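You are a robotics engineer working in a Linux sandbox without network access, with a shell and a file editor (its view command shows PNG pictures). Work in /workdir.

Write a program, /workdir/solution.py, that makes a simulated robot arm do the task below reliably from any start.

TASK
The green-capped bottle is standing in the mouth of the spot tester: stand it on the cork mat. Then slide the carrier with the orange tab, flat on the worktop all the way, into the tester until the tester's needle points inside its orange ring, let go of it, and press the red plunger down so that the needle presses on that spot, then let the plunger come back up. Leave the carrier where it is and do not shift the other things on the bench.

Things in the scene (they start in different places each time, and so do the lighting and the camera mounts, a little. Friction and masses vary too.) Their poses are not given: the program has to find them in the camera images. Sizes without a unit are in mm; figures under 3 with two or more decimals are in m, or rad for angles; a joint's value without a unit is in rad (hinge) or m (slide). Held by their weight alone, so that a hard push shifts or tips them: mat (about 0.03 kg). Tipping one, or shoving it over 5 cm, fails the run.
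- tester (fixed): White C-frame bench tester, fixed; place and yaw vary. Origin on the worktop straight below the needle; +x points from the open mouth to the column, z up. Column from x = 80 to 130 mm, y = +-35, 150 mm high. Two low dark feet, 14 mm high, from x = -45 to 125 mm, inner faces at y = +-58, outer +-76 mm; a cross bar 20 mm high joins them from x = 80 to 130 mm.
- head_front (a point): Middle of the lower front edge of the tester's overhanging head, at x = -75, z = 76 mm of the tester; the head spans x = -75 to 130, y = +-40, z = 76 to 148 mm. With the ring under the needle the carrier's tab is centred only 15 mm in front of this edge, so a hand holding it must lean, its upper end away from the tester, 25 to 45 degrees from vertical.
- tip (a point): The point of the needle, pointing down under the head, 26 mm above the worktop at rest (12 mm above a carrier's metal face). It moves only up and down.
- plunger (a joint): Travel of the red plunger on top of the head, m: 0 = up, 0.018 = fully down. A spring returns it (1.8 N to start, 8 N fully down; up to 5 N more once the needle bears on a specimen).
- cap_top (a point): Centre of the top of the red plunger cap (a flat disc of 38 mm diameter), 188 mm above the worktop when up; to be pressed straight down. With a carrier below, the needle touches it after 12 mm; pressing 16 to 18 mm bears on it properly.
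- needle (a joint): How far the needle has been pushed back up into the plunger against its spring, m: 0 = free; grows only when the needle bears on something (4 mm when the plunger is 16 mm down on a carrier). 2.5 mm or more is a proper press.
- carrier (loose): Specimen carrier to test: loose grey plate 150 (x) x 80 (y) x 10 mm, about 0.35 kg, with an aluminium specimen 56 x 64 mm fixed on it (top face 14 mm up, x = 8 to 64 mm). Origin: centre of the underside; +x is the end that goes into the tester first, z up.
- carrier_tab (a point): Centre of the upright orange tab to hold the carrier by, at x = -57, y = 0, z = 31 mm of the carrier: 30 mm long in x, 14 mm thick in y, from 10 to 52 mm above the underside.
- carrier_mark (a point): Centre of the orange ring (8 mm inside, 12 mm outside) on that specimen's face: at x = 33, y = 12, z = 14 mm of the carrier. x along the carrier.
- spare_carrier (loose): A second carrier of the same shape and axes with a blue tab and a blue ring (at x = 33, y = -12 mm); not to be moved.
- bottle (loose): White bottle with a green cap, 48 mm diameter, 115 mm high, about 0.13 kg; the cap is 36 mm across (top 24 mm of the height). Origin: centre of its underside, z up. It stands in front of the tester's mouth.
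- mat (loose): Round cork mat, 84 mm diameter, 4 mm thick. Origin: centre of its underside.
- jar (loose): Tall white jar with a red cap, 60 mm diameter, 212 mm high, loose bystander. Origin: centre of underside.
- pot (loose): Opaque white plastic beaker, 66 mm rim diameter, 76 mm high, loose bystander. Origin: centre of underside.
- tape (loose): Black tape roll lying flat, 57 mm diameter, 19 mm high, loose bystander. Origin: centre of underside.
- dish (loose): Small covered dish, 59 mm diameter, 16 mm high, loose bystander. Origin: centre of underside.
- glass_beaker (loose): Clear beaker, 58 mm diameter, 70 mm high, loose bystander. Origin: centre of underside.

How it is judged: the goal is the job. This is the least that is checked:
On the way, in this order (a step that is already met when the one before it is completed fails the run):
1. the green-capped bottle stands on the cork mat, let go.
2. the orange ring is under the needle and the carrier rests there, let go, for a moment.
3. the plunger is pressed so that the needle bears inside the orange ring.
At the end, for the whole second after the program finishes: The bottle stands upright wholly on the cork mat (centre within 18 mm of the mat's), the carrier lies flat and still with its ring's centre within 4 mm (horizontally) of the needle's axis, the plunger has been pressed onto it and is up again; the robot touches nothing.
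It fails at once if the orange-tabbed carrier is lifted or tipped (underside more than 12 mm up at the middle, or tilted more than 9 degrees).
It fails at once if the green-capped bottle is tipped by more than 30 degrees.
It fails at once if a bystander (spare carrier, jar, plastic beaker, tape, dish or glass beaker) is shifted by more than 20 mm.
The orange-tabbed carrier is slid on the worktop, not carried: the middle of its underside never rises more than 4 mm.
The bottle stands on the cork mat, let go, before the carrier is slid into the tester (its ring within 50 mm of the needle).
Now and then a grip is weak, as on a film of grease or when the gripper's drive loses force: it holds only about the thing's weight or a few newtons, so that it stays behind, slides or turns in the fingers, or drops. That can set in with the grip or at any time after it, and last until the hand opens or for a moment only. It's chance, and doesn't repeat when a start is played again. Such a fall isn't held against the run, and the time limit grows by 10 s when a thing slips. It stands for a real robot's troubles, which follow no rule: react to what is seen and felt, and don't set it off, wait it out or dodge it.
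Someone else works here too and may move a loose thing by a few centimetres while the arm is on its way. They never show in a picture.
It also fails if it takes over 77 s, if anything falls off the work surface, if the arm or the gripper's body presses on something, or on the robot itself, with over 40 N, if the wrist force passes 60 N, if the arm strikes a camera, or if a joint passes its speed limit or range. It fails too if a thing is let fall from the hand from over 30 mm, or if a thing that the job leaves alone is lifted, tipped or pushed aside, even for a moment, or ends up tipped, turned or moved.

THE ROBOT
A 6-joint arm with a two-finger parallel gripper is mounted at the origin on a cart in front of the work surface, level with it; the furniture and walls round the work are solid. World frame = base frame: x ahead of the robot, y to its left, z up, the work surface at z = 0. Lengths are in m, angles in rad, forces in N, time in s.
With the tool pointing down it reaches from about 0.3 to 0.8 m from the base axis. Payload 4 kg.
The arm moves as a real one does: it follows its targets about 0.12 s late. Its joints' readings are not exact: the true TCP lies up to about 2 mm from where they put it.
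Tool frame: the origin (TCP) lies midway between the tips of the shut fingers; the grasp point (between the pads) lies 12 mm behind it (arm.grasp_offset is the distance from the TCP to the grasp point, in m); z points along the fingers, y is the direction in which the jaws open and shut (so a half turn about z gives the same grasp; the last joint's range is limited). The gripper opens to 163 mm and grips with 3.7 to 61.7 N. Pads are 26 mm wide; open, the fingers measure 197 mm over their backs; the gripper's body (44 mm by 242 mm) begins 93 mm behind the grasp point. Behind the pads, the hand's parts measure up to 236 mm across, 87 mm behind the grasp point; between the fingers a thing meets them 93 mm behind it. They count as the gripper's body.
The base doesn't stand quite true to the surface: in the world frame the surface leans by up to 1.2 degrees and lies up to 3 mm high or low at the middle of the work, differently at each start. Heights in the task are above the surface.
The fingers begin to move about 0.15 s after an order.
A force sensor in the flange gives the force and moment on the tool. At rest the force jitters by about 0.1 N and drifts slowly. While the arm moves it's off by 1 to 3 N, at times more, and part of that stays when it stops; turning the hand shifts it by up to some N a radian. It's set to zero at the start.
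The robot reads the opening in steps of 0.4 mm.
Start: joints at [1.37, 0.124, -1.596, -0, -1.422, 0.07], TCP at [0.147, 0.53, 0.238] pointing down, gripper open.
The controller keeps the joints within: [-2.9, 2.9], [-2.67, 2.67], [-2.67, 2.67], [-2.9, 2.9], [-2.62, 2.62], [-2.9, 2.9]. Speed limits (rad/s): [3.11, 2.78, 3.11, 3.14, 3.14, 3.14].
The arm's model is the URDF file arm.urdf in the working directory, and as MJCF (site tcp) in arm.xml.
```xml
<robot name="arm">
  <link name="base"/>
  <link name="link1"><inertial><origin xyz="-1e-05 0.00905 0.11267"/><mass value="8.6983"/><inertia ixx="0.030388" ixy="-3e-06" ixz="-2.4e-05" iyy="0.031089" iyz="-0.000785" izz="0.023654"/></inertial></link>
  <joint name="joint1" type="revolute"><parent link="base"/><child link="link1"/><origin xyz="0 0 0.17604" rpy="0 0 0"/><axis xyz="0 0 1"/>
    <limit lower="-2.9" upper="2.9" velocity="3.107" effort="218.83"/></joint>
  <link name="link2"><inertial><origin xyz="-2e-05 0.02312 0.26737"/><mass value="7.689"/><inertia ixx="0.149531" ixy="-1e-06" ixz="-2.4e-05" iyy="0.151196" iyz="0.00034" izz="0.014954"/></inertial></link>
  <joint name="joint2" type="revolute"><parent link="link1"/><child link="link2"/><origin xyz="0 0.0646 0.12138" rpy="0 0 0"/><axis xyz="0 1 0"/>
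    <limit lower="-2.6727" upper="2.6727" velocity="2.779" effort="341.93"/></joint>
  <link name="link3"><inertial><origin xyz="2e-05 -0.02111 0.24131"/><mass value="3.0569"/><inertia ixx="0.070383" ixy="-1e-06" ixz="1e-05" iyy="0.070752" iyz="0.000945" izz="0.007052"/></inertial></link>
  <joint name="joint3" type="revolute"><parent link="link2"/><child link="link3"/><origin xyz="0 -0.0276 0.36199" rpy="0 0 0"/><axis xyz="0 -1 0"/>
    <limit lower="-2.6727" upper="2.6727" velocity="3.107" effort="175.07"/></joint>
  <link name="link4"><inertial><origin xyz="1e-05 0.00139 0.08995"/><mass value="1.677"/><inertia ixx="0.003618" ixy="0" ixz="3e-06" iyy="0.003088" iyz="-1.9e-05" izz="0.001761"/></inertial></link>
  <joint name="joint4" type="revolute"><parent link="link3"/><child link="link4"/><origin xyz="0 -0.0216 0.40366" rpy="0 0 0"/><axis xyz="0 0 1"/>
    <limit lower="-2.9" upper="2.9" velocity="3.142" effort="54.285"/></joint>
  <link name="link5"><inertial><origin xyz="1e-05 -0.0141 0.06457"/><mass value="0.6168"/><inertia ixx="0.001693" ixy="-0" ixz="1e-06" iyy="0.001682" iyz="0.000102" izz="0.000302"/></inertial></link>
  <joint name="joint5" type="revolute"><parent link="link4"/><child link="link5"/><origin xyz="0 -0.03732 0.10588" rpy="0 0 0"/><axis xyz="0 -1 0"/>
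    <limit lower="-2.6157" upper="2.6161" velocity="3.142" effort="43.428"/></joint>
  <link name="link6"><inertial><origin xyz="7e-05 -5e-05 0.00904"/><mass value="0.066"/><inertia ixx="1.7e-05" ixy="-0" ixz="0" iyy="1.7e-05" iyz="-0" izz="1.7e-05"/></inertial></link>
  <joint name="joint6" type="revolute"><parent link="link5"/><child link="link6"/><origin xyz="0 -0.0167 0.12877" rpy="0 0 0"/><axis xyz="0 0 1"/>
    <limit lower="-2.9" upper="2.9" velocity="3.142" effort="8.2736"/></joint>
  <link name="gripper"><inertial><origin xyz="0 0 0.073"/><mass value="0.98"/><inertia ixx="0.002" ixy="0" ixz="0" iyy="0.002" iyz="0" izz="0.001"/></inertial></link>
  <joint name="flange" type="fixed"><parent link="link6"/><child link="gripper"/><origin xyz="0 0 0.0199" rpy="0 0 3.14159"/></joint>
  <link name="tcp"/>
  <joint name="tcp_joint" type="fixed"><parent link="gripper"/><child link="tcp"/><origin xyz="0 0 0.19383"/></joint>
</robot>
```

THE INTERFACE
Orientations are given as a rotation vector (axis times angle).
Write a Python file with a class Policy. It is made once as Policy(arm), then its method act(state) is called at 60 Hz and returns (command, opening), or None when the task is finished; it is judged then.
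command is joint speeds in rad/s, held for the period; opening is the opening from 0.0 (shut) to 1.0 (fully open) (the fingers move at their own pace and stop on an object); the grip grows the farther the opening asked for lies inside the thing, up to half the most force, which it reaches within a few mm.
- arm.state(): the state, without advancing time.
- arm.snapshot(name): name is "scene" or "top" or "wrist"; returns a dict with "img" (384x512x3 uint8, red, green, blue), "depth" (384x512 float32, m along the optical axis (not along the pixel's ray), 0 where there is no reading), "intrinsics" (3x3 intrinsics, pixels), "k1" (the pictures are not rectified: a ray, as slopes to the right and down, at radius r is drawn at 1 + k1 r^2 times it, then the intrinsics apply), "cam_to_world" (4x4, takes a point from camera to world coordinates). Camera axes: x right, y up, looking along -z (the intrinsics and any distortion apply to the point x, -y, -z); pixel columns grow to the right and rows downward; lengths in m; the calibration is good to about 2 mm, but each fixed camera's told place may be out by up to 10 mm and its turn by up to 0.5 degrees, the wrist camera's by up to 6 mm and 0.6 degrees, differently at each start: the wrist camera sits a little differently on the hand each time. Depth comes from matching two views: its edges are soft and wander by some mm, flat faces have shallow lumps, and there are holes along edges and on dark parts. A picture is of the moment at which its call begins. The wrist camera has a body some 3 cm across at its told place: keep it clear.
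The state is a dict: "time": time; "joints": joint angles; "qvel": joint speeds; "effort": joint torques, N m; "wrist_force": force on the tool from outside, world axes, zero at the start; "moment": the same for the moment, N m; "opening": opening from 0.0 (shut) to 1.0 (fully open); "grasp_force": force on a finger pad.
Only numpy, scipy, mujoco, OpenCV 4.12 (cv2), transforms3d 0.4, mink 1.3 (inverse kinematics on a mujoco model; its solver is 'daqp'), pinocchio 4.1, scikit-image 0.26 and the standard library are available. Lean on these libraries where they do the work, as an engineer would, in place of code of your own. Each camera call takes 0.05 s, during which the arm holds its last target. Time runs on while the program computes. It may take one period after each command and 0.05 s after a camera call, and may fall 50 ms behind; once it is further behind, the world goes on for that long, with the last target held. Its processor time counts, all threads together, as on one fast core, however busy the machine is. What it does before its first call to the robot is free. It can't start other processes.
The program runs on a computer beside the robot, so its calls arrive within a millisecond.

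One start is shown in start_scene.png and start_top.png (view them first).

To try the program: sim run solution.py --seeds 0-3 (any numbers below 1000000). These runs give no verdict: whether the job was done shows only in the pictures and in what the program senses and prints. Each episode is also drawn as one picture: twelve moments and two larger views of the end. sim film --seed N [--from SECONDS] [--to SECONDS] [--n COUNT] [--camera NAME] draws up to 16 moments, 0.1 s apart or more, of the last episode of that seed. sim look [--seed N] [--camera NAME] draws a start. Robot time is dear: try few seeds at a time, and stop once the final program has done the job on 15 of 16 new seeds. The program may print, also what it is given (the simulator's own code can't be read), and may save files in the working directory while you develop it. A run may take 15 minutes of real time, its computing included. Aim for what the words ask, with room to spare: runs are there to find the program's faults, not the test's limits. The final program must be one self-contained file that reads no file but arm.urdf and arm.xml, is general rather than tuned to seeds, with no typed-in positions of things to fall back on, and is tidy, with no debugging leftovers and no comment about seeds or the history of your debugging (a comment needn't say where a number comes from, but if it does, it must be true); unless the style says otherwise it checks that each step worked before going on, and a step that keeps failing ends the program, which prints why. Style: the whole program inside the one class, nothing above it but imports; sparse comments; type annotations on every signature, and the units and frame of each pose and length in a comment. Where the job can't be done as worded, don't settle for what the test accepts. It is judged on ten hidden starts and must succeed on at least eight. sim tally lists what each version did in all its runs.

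```bash
cd /workdir; ls -la; cat arm.xml; sim --help; nproc
```

View /workdir/start_scene.png

View /workdir/start_top.png

```text
total 612
drwxr-xr-x  3 agent agent   4096 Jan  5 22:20 .
drwxr-xr-x 23 root  root    4096 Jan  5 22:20 ..
-rw-r--r--  1 agent agent   3061 Jan  1  1970 arm.urdf
-rw-r--r--  1 agent agent   2092 Jan  1  1970 arm.xml
drwxr-xr-x  2 agent agent   4096 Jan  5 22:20 pics
-rw-r--r--  1 agent agent 324398 Jan  1  1970 start_scene.png
-rw-r--r--  1 agent agent 277668 Jan  1  1970 start_top.png
<mujoco model="arm">
  <compiler angle="radian" eulerseq="XYZ"/>
  <worldbody>
    <body name="link1" pos="0 0 0.17604" euler="0 0 0">
      <joint name="joint1" axis="0 0 1" range="-2.9 2.9" armature="6.97"/>
      <inertial pos="-1e-05 0.00905 0.11267" mass="8.6983" fullinertia="0.030388 0.031089 0.023654 -3e-06 -2.4e-05 -0.000785"/>
      <body name="link2" pos="0 0.0646 0.12138" euler="0 0 0">
        <joint name="joint2" axis="0 1 0" range="-2.6727 2.6727" armature="19"/>
        <inertial pos="-2e-05 0.02312 0.26737" mass="7.689" fullinertia="0.149531 0.151196 0.014954 -1e-06 -2.4e-05 0.00034"/>
        <body name="link3" pos="0 -0.0276 0.36199" euler="0 0 0">
          <joint name="joint3" axis="0 -1 0" range="-2.6727 2.6727" armature="6.48"/>
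          <inertial pos="2e-05 -0.02111 0.24131" mass="3.0569" fullinertia="0.070383 0.070752 0.007052 -1e-06 1e-05 0.000945"/>
          <body name="link4" pos="0 -0.0216 0.40366" euler="0 0 0">
            <joint name="joint4" axis="0 0 1" range="-2.9 2.9" armature="0.36"/>
            <inertial pos="1e-05 0.00139 0.08995" mass="1.677" fullinertia="0.003618 0.003088 0.001761 0 3e-06 -1.9e-05"/>
            <body name="link5" pos="0 -0.03732 0.10588" euler="0 0 0">
              <joint name="joint5" axis="0 -1 0" range="-2.6157 2.6161" armature="0.337"/>
              <inertial pos="1e-05 -0.0141 0.06457" mass="0.6168" fullinertia="0.001693 0.001682 0.000302 -0 1e-06 0.000102"/>
              <body name="link6" pos="0 -0.0167 0.12877" euler="0 0 0">
                <joint name="joint6" axis="0 0 1" range="-2.9 2.9" armature="0.021"/>
                <inertial pos="7e-05 -5e-05 0.00904" mass="0.066" fullinertia="1.7e-05 1.7e-05 1.7e-05 -0 0 -0"/>
                <body name="gripper" pos="0 0 0.0199" euler="0 0 3.14159">
                  <inertial pos="0 0 0.073" mass="0.98" diaginertia="0.002 0.002 0.001"/>
                  <site name="tcp" pos="0 0 0.19383"/>
                </body>
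              </body>
            </body>
          </body>
        </body>
      </body>
    </body>
  </worldbody>
</mujoco>usage: sim [-h] {run,look,film,tally} ...

positional arguments:
  {run,look,film,tally}

options:
  -h, --help            show this help message and exit
4
```

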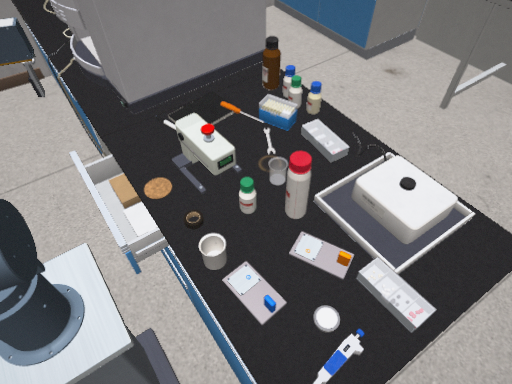

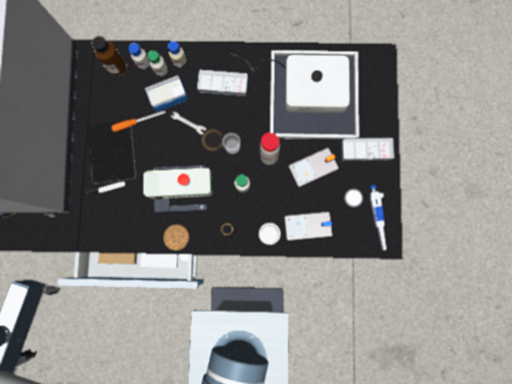

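```bash
cd /workdir; sim run -h; sim look -h; sim film -h; sim tally; for s in 1 2 3 4 5 6; do sim look --seed $s --camera top; done; ls pics; python -c "import matplotlib; print(1)"
```

```text
usage: sim run [-h] [--seeds SEEDS] [--film] program

positional arguments:
  program

options:
  -h, --help     show this help message and exit
  --seeds SEEDS
  --film
usage: sim look [-h] [--seed SEED] [--camera CAMERA]

options:
  -h, --help       show this help message and exit
  --seed SEED
  --camera CAMERA
usage: sim film [-h] [--seed SEED] [--from START] [--to STOP] [--n N]
                [--camera CAMERA]

options:
  -h, --help       show this help message and exit
  --seed SEED
  --from START
  --to STOP
  --n N
  --camera CAMERA
no runs yet
picture: /workdir/pics/look_1.png
picture: /workdir/pics/look_2.png
picture: /workdir/pics/look_3.png
picture: /workdir/pics/look_4.png
picture: /workdir/pics/look_5.png
picture: /workdir/pics/look_6.png
look_1.png
look_2.png
look_3.png
look_4.png
look_5.png
look_6.png
Traceback (most recent call last):
  File "<string>", line 1, in <module>
    import matplotlib; print(1)
    ^^^^^^^^^^^^^^^^^
ModuleNotFoundError: No module named 'matplotlib'
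```

```bash
cd /workdir; mkdir -p data dev; cat > dev/grab.py <<'E'
import numpy as np, pickle, time, os
class Policy:
    def __init__(s, arm):
        s.arm=arm
    def act(s, st):
        d={n:s.arm.snapshot(n) for n in ("scene","top","wrist")}
        d['top2']=s.arm.snapshot('top'); d['scene2']=s.arm.snapshot('scene')
        d['state']=st
        fn='data/g_%d.pkl'%time.time_ns()
        pickle.dump(d,open(fn,'wb'))
        print(fn, s.arm.grasp_offset)
        return None
E
sim run dev/grab.py --seeds 0-11; python -c "
import cv2;print(cv2.imread('pics/look_1.png').shape)"
```

```text
seed 0: ran (1.55 s)
  peaks (forces smoothed over 0.04 s; joint_speed as a share of its limit): {'wrist_N': 0.05, 'joint_speed': 0.0}
  printed:
    data/g_1799187913167395326.pkl 0.0115
seed 1: ran (1.55 s)
  peaks (forces smoothed over 0.04 s; joint_speed as a share of its limit): {'wrist_N': 0.02, 'joint_speed': 0.0}
  printed:
    data/g_1799187912793742058.pkl 0.0115
seed 2: ran (1.55 s)
  peaks (forces smoothed over 0.04 s; joint_speed as a share of its limit): {'wrist_N': 0.02, 'joint_speed': 0.0}
  printed:
    data/g_1799187913591395522.pkl 0.0115
seed 3: ran (1.55 s)
  peaks (forces smoothed over 0.04 s; joint_speed as a share of its limit): {'wrist_N': 0.02, 'joint_speed': 0.0}
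  printed:
    data/g_1799187912711670226.pkl 0.0115
seed 4: ran (1.55 s)
  peaks (forces smoothed over 0.04 s; joint_speed as a share of its limit): {'wrist_N': 0.03, 'joint_speed': 0.0}
  printed:
    data/g_1799187916131002063.pkl 0.0115
seed 5: ran (1.55 s)
  peaks (forces smoothed over 0.04 s; joint_speed as a share of its limit): {'wrist_N': 0.03, 'joint_speed': 0.0}
  printed:
    data/g_1799187915959969025.pkl 0.0115
seed 6: ran (1.55 s)
  peaks (forces smoothed over 0.04 s; joint_speed as a share of its limit): {'wrist_N': 0.04, 'joint_speed': 0.0}
  printed:
    data/g_1799187916538146053.pkl 0.0115
seed 7: ran (1.55 s)
  peaks (forces smoothed over 0.04 s; joint_speed as a share of its limit): {'wrist_N': 0.03, 'joint_speed': 0.0}
  printed:
    data/g_1799187917138757972.pkl 0.0115
seed 8: ran (1.55 s)
  peaks (forces smoothed over 0.04 s; joint_speed as a share of its limit): {'wrist_N': 0.04, 'joint_speed': 0.0}
  printed:
    data/g_1799187920320984076.pkl 0.0115
seed 9: ran (1.55 s)
  peaks (forces smoothed over 0.04 s; joint_speed as a share of its limit): {'wrist_N': 0.05, 'joint_speed': 0.0}
  printed:
    data/g_1799187920517976612.pkl 0.0115
seed 10: ran (1.55 s)
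  peaks (forces smoothed over 0.04 s; joint_speed as a share of its limit): {'wrist_N': 0.02, 'joint_speed': 0.0}
  printed:
    data/g_1799187920371338564.pkl 0.0115
seed 11: ran (1.55 s)
  peaks (forces smoothed over 0.04 s; joint_speed as a share of its limit): {'wrist_N': 0.05, 'joint_speed': 0.0}
  printed:
    data/g_1799187921229057639.pkl 0.0115
12 run
(384, 512, 3)
```

```bash
cd /workdir/data; i=0; for f in 3167395326 2793742058 3591395522 2711670226 6131002063 5959969025 6538146053 7138757972 0320984076 0517976612 0371338564 1229057639; do mv g_*$f.pkl s$i.pkl; i=$((i+1)); done; cd ..
cat > dev/m.py <<'E'
import pickle,numpy as np,cv2
np.set_printoptions(precision=4,suppress=True)
D=[pickle.load(open(f'data/s{i}.pkl','rb')) for i in range(12)]
for i in (0,1):
  for n in ('scene','top','wrist'):
    d=D[i][n];print(n,d['intrinsics'],d['k1'],d['cam_to_world'],(d['depth']>0).mean(),sep='\n')
print(D[0]['state'])
t=[cv2.resize(d['top']['img'][20:280,80:430],None,fx=1.8,fy=1.8,interpolation=cv2.INTER_CUBIC) for d in D]
cv2.imwrite('pics/tops.png',np.vstack([np.hstack(t[i:i+3]) for i in range(0,12,3)])[...,::-1])
t=[d['scene']['img'] for d in D]
cv2.imwrite('pics/scenes.png',np.vstack([np.hstack(t[i:i+3]) for i in range(0,12,3)])[...,::-1])
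d=D[0]
r=[]
for n in ('scene','top','wrist'):
    z=d[n]['depth'];c=cv2.applyColorMap((z*600%256).astype(np.uint8),cv2.COLORMAP_JET);c[z==0]=0
    r.append(np.vstack([d[n]['img'][...,::-1],c]))
cv2.imwrite('pics/d.png',np.hstack(r))
E
python dev/m.py
```

View /workdir/pics/tops.png

View /workdir/pics/scenes.png

View /workdir/pics/d.png

```text
scene
[[359.9459   0.     255.7669]
 [  0.     359.9459 195.2498]
 [  0.       0.       1.    ]]
0.03698577521849864
[[ 0.8199  0.4581 -0.3434  0.2252]
 [-0.5716  0.6215 -0.5357 -0.5521]
 [-0.0319  0.6355  0.7714  0.8175]
 [ 0.      0.      0.      1.    ]]
0.9431203206380209
top
[[422.7702   0.     256.3808]
 [  0.     422.7702 189.2651]
 [  0.       0.       1.    ]]
-0.01135204862428264
[[-0.0002  0.9877 -0.1565  0.3539]
 [-1.     -0.0017 -0.0091 -0.0598]
 [-0.0092  0.1565  0.9876  1.433 ]
 [ 0.      0.      0.      1.    ]]
0.9538167317708334
wrist
[[335.1796   0.     259.5536]
 [  0.     335.1796 191.8347]
 [  0.       0.       1.    ]]
0.0018959834539796876
[[ 0.9633  0.2582  0.0728  0.1797]
 [-0.2683  0.9285  0.2569  0.6026]
 [-0.0013 -0.267   0.9637  0.411 ]
 [ 0.      0.      0.      1.    ]]
0.9210408528645834
scene
[[359.9459   0.     255.7669]
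 [  0.     359.9459 195.2498]
 [  0.       0.       1.    ]]
0.03698577521849864
[[ 0.8201  0.4525 -0.3503  0.2565]
 [-0.5721  0.6312 -0.5238 -0.5225]
 [-0.016   0.63    0.7765  0.8242]
 [ 0.      0.      0.      1.    ]]
0.944427490234375
top
[[422.7702   0.     256.3808]
 [  0.     422.7702 189.2651]
 [  0.       0.       1.    ]]
-0.01135204862428264
[[-0.019   0.993  -0.1165  0.3718]
 [-0.9998 -0.0185  0.0051 -0.0514]
 [ 0.0029  0.1166  0.9932  1.4254]
 [ 0.      0.      0.      1.    ]]
0.94921875
wrist
[[335.1796   0.     259.5536]
 [  0.     335.1796 191.8347]
 [  0.       0.       1.    ]]
0.0018959834539796876
[[ 0.9634  0.2582  0.0728  0.1797]
 [-0.2682  0.9285  0.2569  0.6026]
 [-0.0013 -0.267   0.9637  0.411 ]
 [ 0.      0.      0.      1.    ]]
0.9206797281901041
{'time': 0.0, 'joints': array([ 1.3703,  0.1243, -1.596 ,  0.    , -1.4218,  0.0703]), 'qvel': array([ 0.0006, -0.0004, -0.0011, -0.0006, -0.0016, -0.0001]), 'effort': array([  0.0464, -37.7419,  30.1839,  -0.9092,  -0.0424,   0.0251]), 'wrist_force': array([0., 0., 0.]), 'moment': array([-0.    , -0.0004,  0.0003]), 'grasp_force': 0.0, 'opening': 1.0000489835904973}
```

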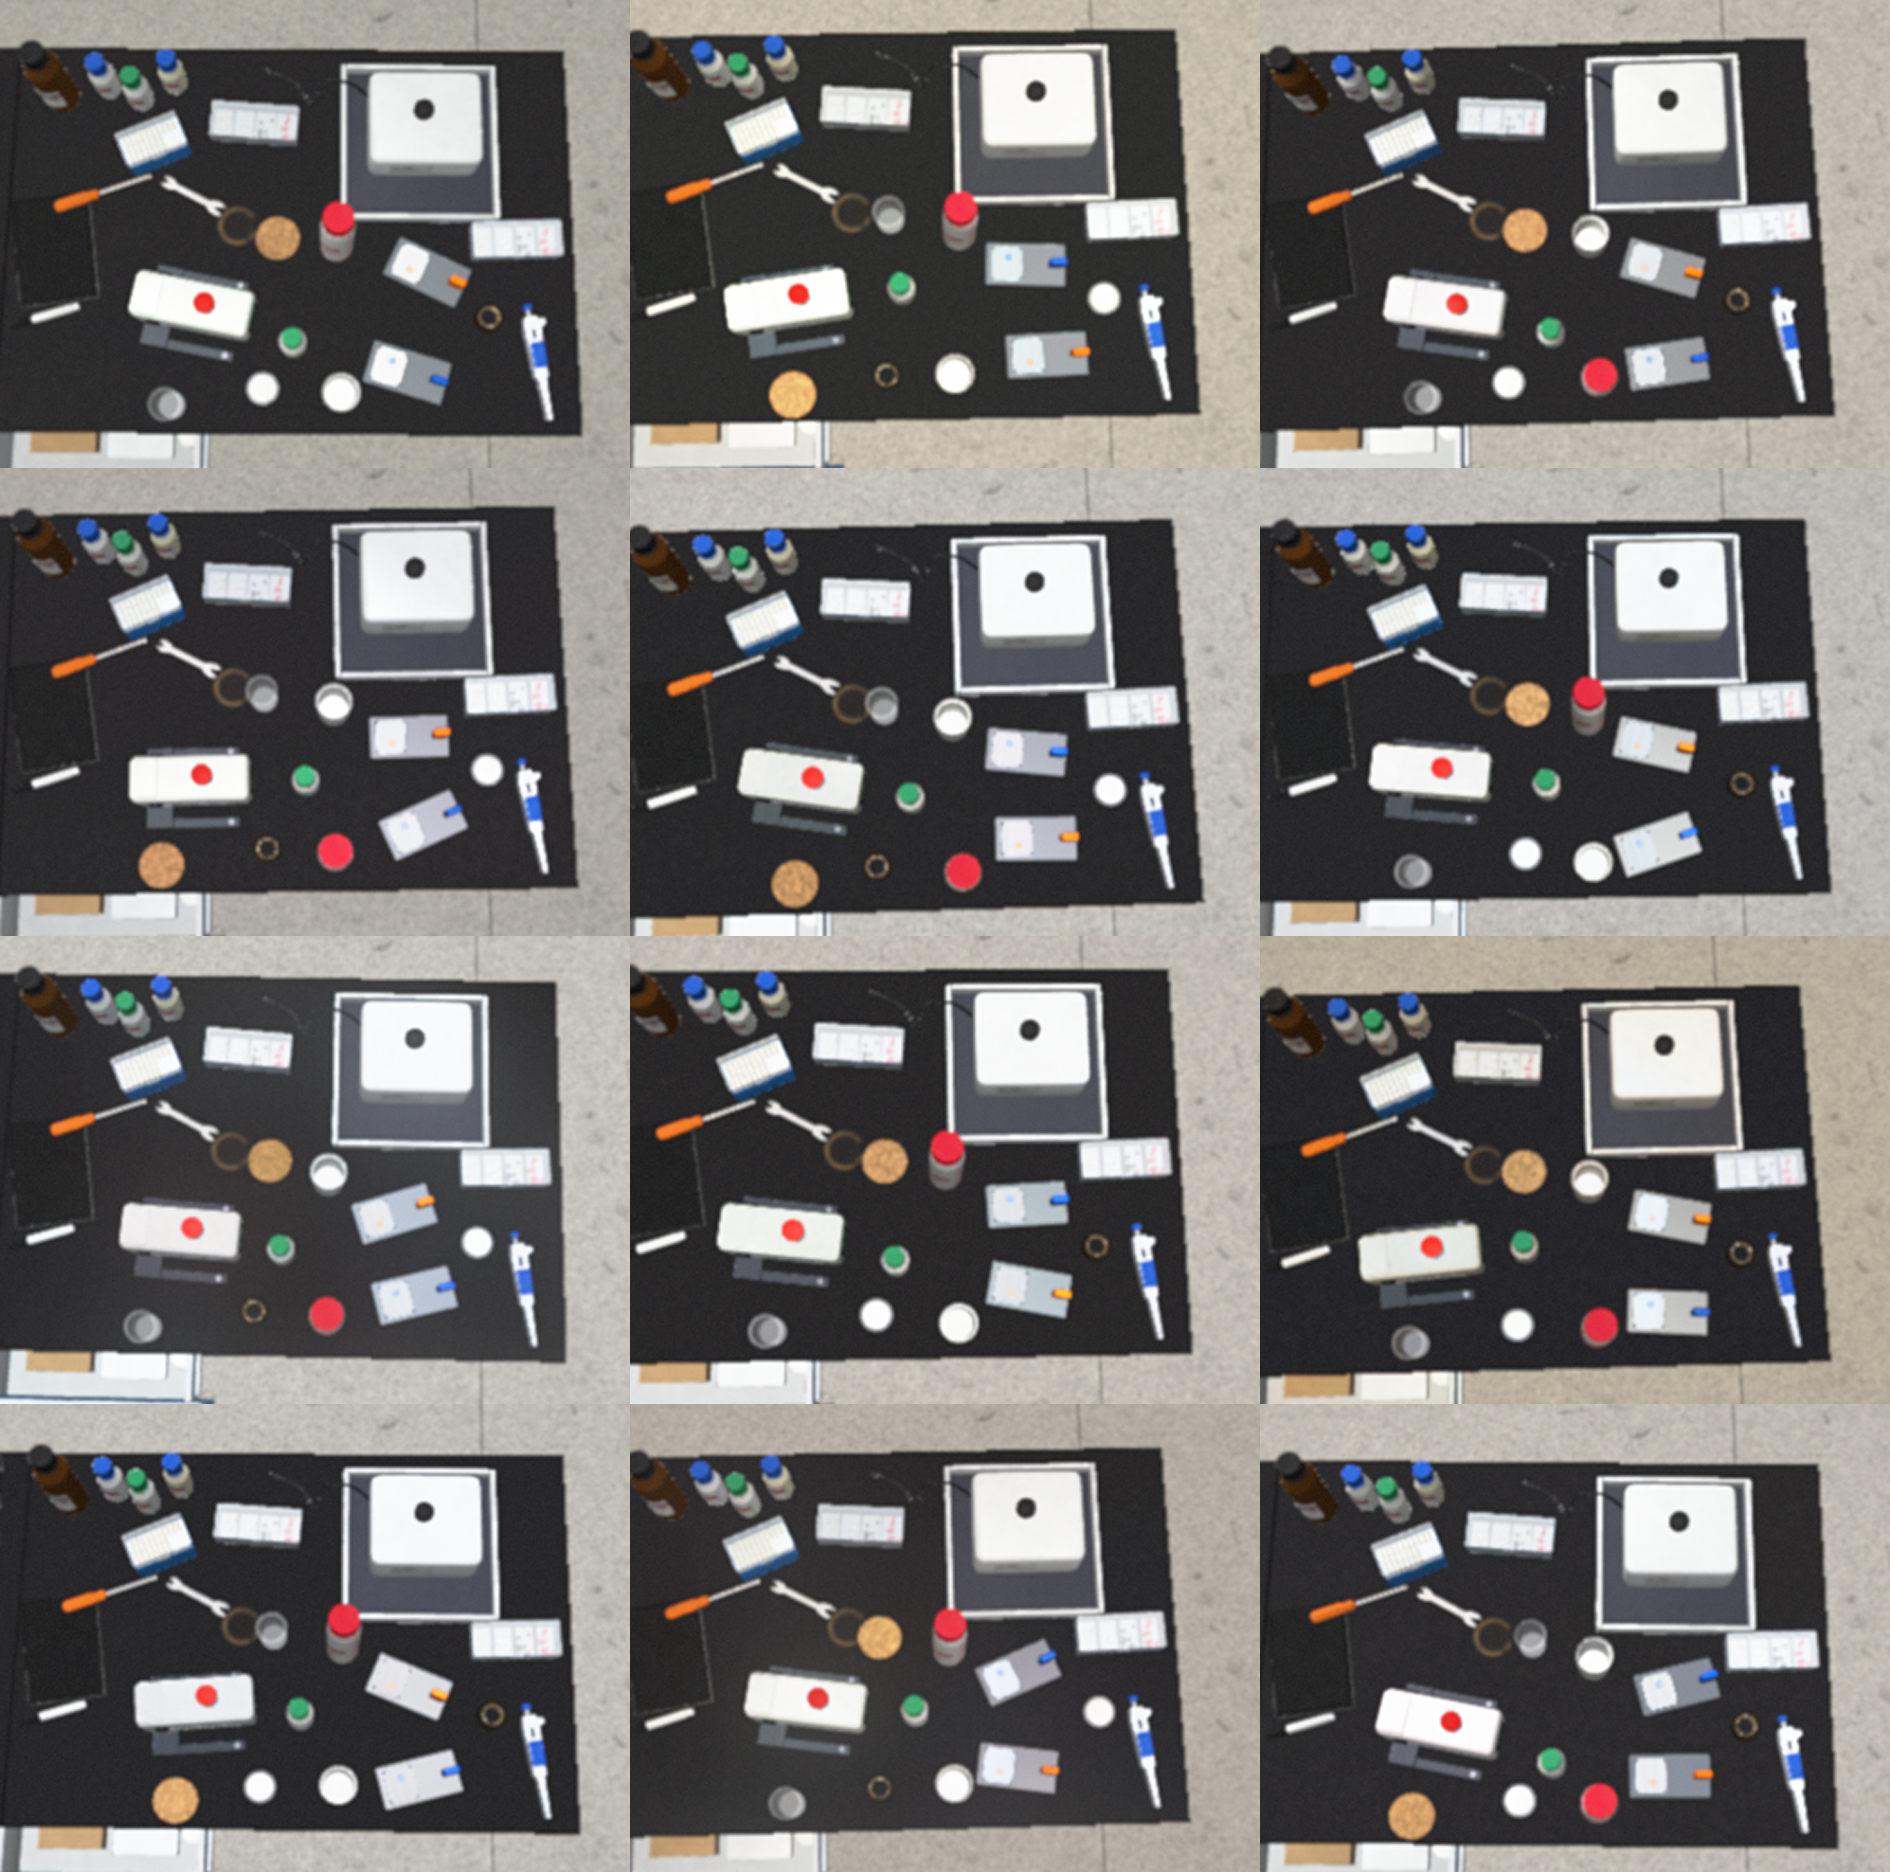

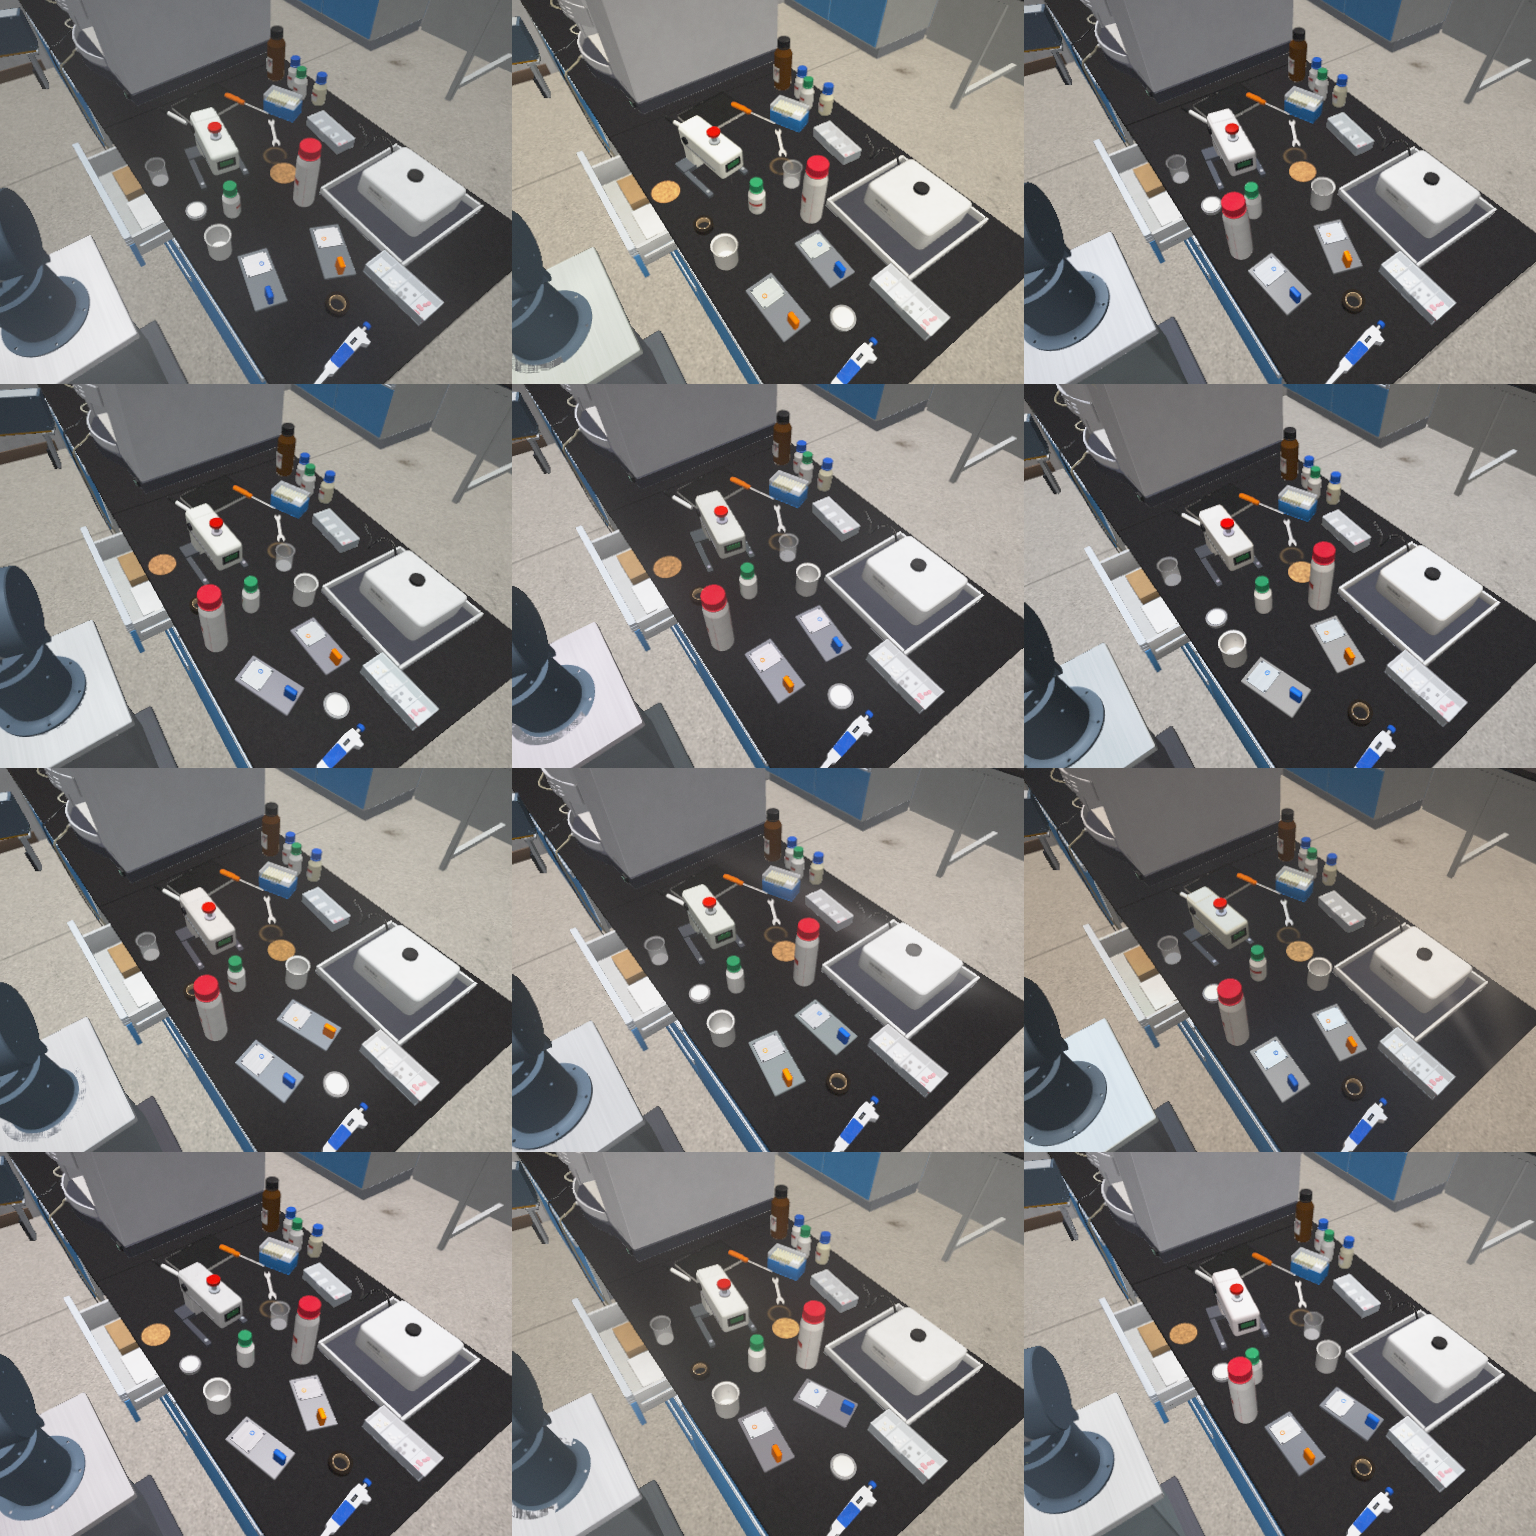

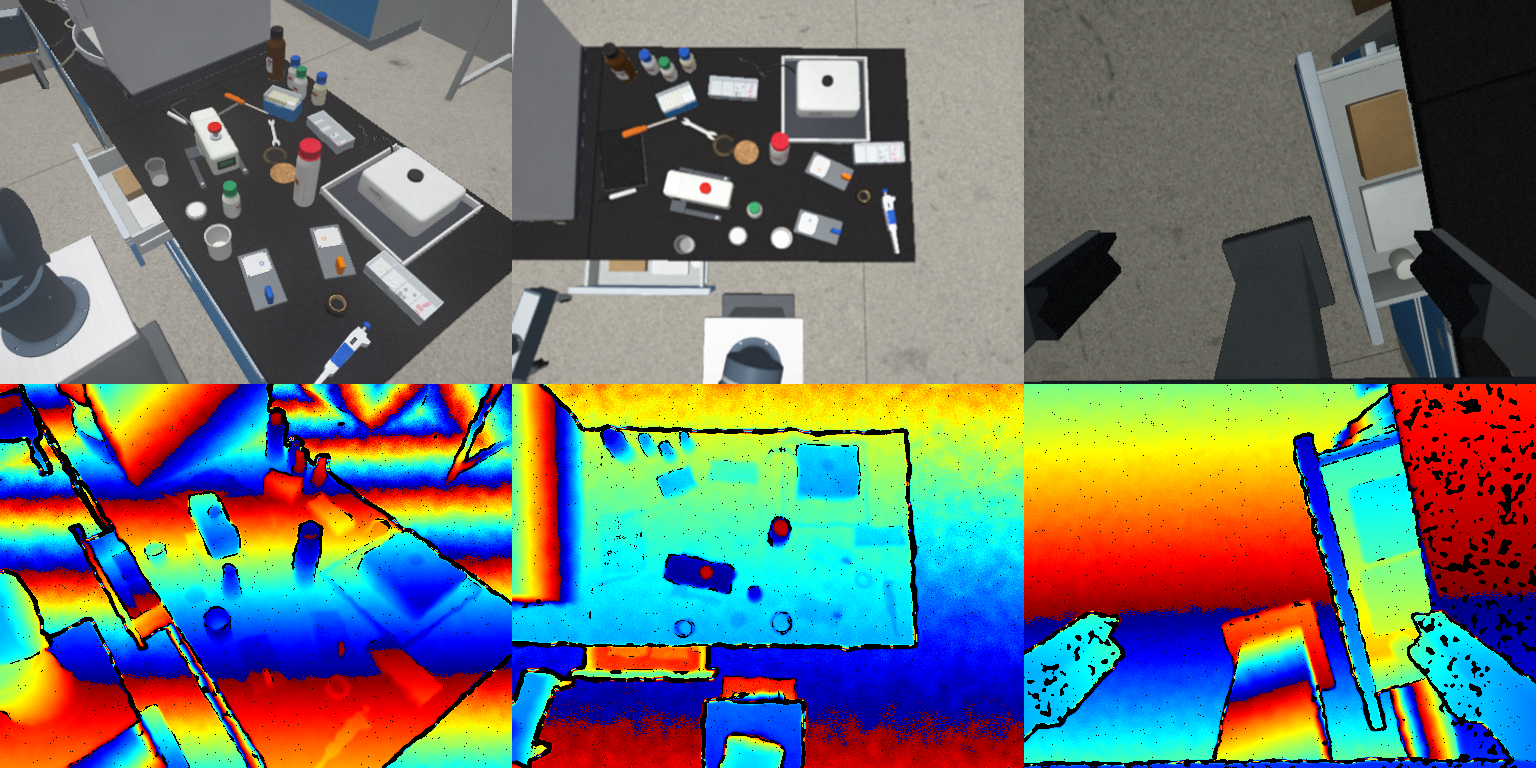

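```bash
cd /workdir; cat > dev/c.py <<'E'
import pickle,numpy as np,cv2,mujoco
np.set_printoptions(precision=4,suppress=True,linewidth=160)
def cloud(d):
    K=d['intrinsics'];v,u=np.mgrid[:384,:512]
    xd=np.stack([(u-K[0,2])/K[0,0],(v-K[1,2])/K[1,1]],-1);x=xd.copy()
    for _ in range(5): x=xd/(1+d['k1']*(x**2).sum(-1,keepdims=True))
    r=np.dstack([x[...,0],-x[...,1],-np.ones((384,512))])
    T=d['cam_to_world']
    return (r*d['depth'][...,None])@T[:3,:3].T+T[:3,3]
m=mujoco.MjModel.from_xml_path('arm.xml');dd=mujoco.MjData(m)
def fk(q):
    dd.qpos[:]=q;mujoco.mj_kinematics(m,dd);T=np.eye(4);T[:3,:3]=dd.site_xmat[0].reshape(3,3);T[:3,3]=dd.site_xpos[0];return T
E
cat > dev/m2.py <<'E'
from c import *
ims=[]
for i in (0,3,4,11):
    D=pickle.load(open(f'data/s{i}.pkl','rb'))
    if i==0:
        T=fk(D['state']['joints']);print(T,'\n',np.linalg.inv(T)@D['wrist']['cam_to_world'])
    im=np.zeros((600,900,3),np.uint8)
    for n in ('scene','top'):
        P=cloud(D[n]);ok=(D[n]['depth']>0)&(P[...,2]>-.1)
        tb=ok&(abs(P[...,2])<.025)&(P[...,0]>.3)&(P[...,0]<.8)&(abs(P[...,1])<.45)&(D[n]['img'].max(-1)<70)
        p=P[tb];A=np.c_[p[:,:2]-[.5,0],np.ones(len(p))];c=np.linalg.lstsq(A,p[:,2],rcond=None)[0];print(i,n,c,np.std(A@c-p[:,2]))
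        big=P[ok&(P[...,1]>.4)&(P[...,0]>.33)&(P[...,2]>.25)];print(np.percentile(big,[1,99],axis=0))
        p=P[ok];col=D[n]['img'][ok];o=np.argsort(p[:,2])
        for a,b in zip(p[o],col[o]):
            cv2.circle(im,(int((.7-a[1])*660),int((1-a[0])*660)),1,b[::-1].tolist(),-1)
    for k in range(-6,8): cv2.line(im,(int((.7-k/10)*660),0),(int((.7-k/10)*660),600),(0,90,0) if k else (0,200,0))
    for k in range(1,10): cv2.line(im,(0,int((1-k/10)*660)),(900,int((1-k/10)*660)),(0,90,0) if k!=5 else (0,200,0))
    ims.append(im)
cv2.imwrite('pics/o.png',np.vstack([np.hstack(ims[:2]),np.hstack(ims[2:])]))
E
python dev/m2.py
```

View /workdir/pics/o.png

```text
[[ 0.2675  0.9636 -0.0002  0.1471]
 [ 0.9636 -0.2675 -0.0005  0.5299]
 [-0.0006 -0.     -1.      0.2382]
 [ 0.      0.      0.      1.    ]] 
 [[-0.0008  0.9638  0.2665  0.0787]
 [ 1.      0.0004  0.0014  0.012 ]
 [ 0.0013  0.2665 -0.9638 -0.1729]
 [ 0.      0.      0.      1.    ]]
0 scene [-0.0042  0.0165  0.0138] 0.0031401976144306747
[[0.42   0.5706 0.2509]
 [0.9322 0.8712 0.3816]]
0 top [0.0033 0.0136 0.0073] 0.004705531834796727
[[0.4715 0.5798 0.2526]
 [1.0582 0.6077 0.4486]]
3 scene [ 0.0249  0.0027 -0.0073] 0.0034904112743779922
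[[0.4069 0.5831 0.2509]
 [1.0125 0.8713 0.3677]]
3 top [ 0.0184  0.0035 -0.0012] 0.0050359270625035864
[[0.4563 0.5734 0.2522]
 [1.0459 0.6076 0.4325]]
4 scene [-0.0135 -0.0049  0.0043] 0.0033661126952418533
[[0.4141 0.5845 0.2511]
 [0.8458 0.8619 0.3604]]
4 top [-0.0118  0.0011 -0.0014] 0.004921103644247479
[[0.4682 0.5876 0.2514]
 [1.0556 0.6149 0.3696]]
11 scene [ 0.0076 -0.0092 -0.008 ] 0.003555454064548248
[[0.4066 0.5825 0.2507]
 [0.9391 0.871  0.3666]]
11 top [ 0.0062 -0.0055 -0.0018] 0.004991595513546204
[[0.4493 0.5825 0.252 ]
 [1.0332 0.616  0.4251]]
```

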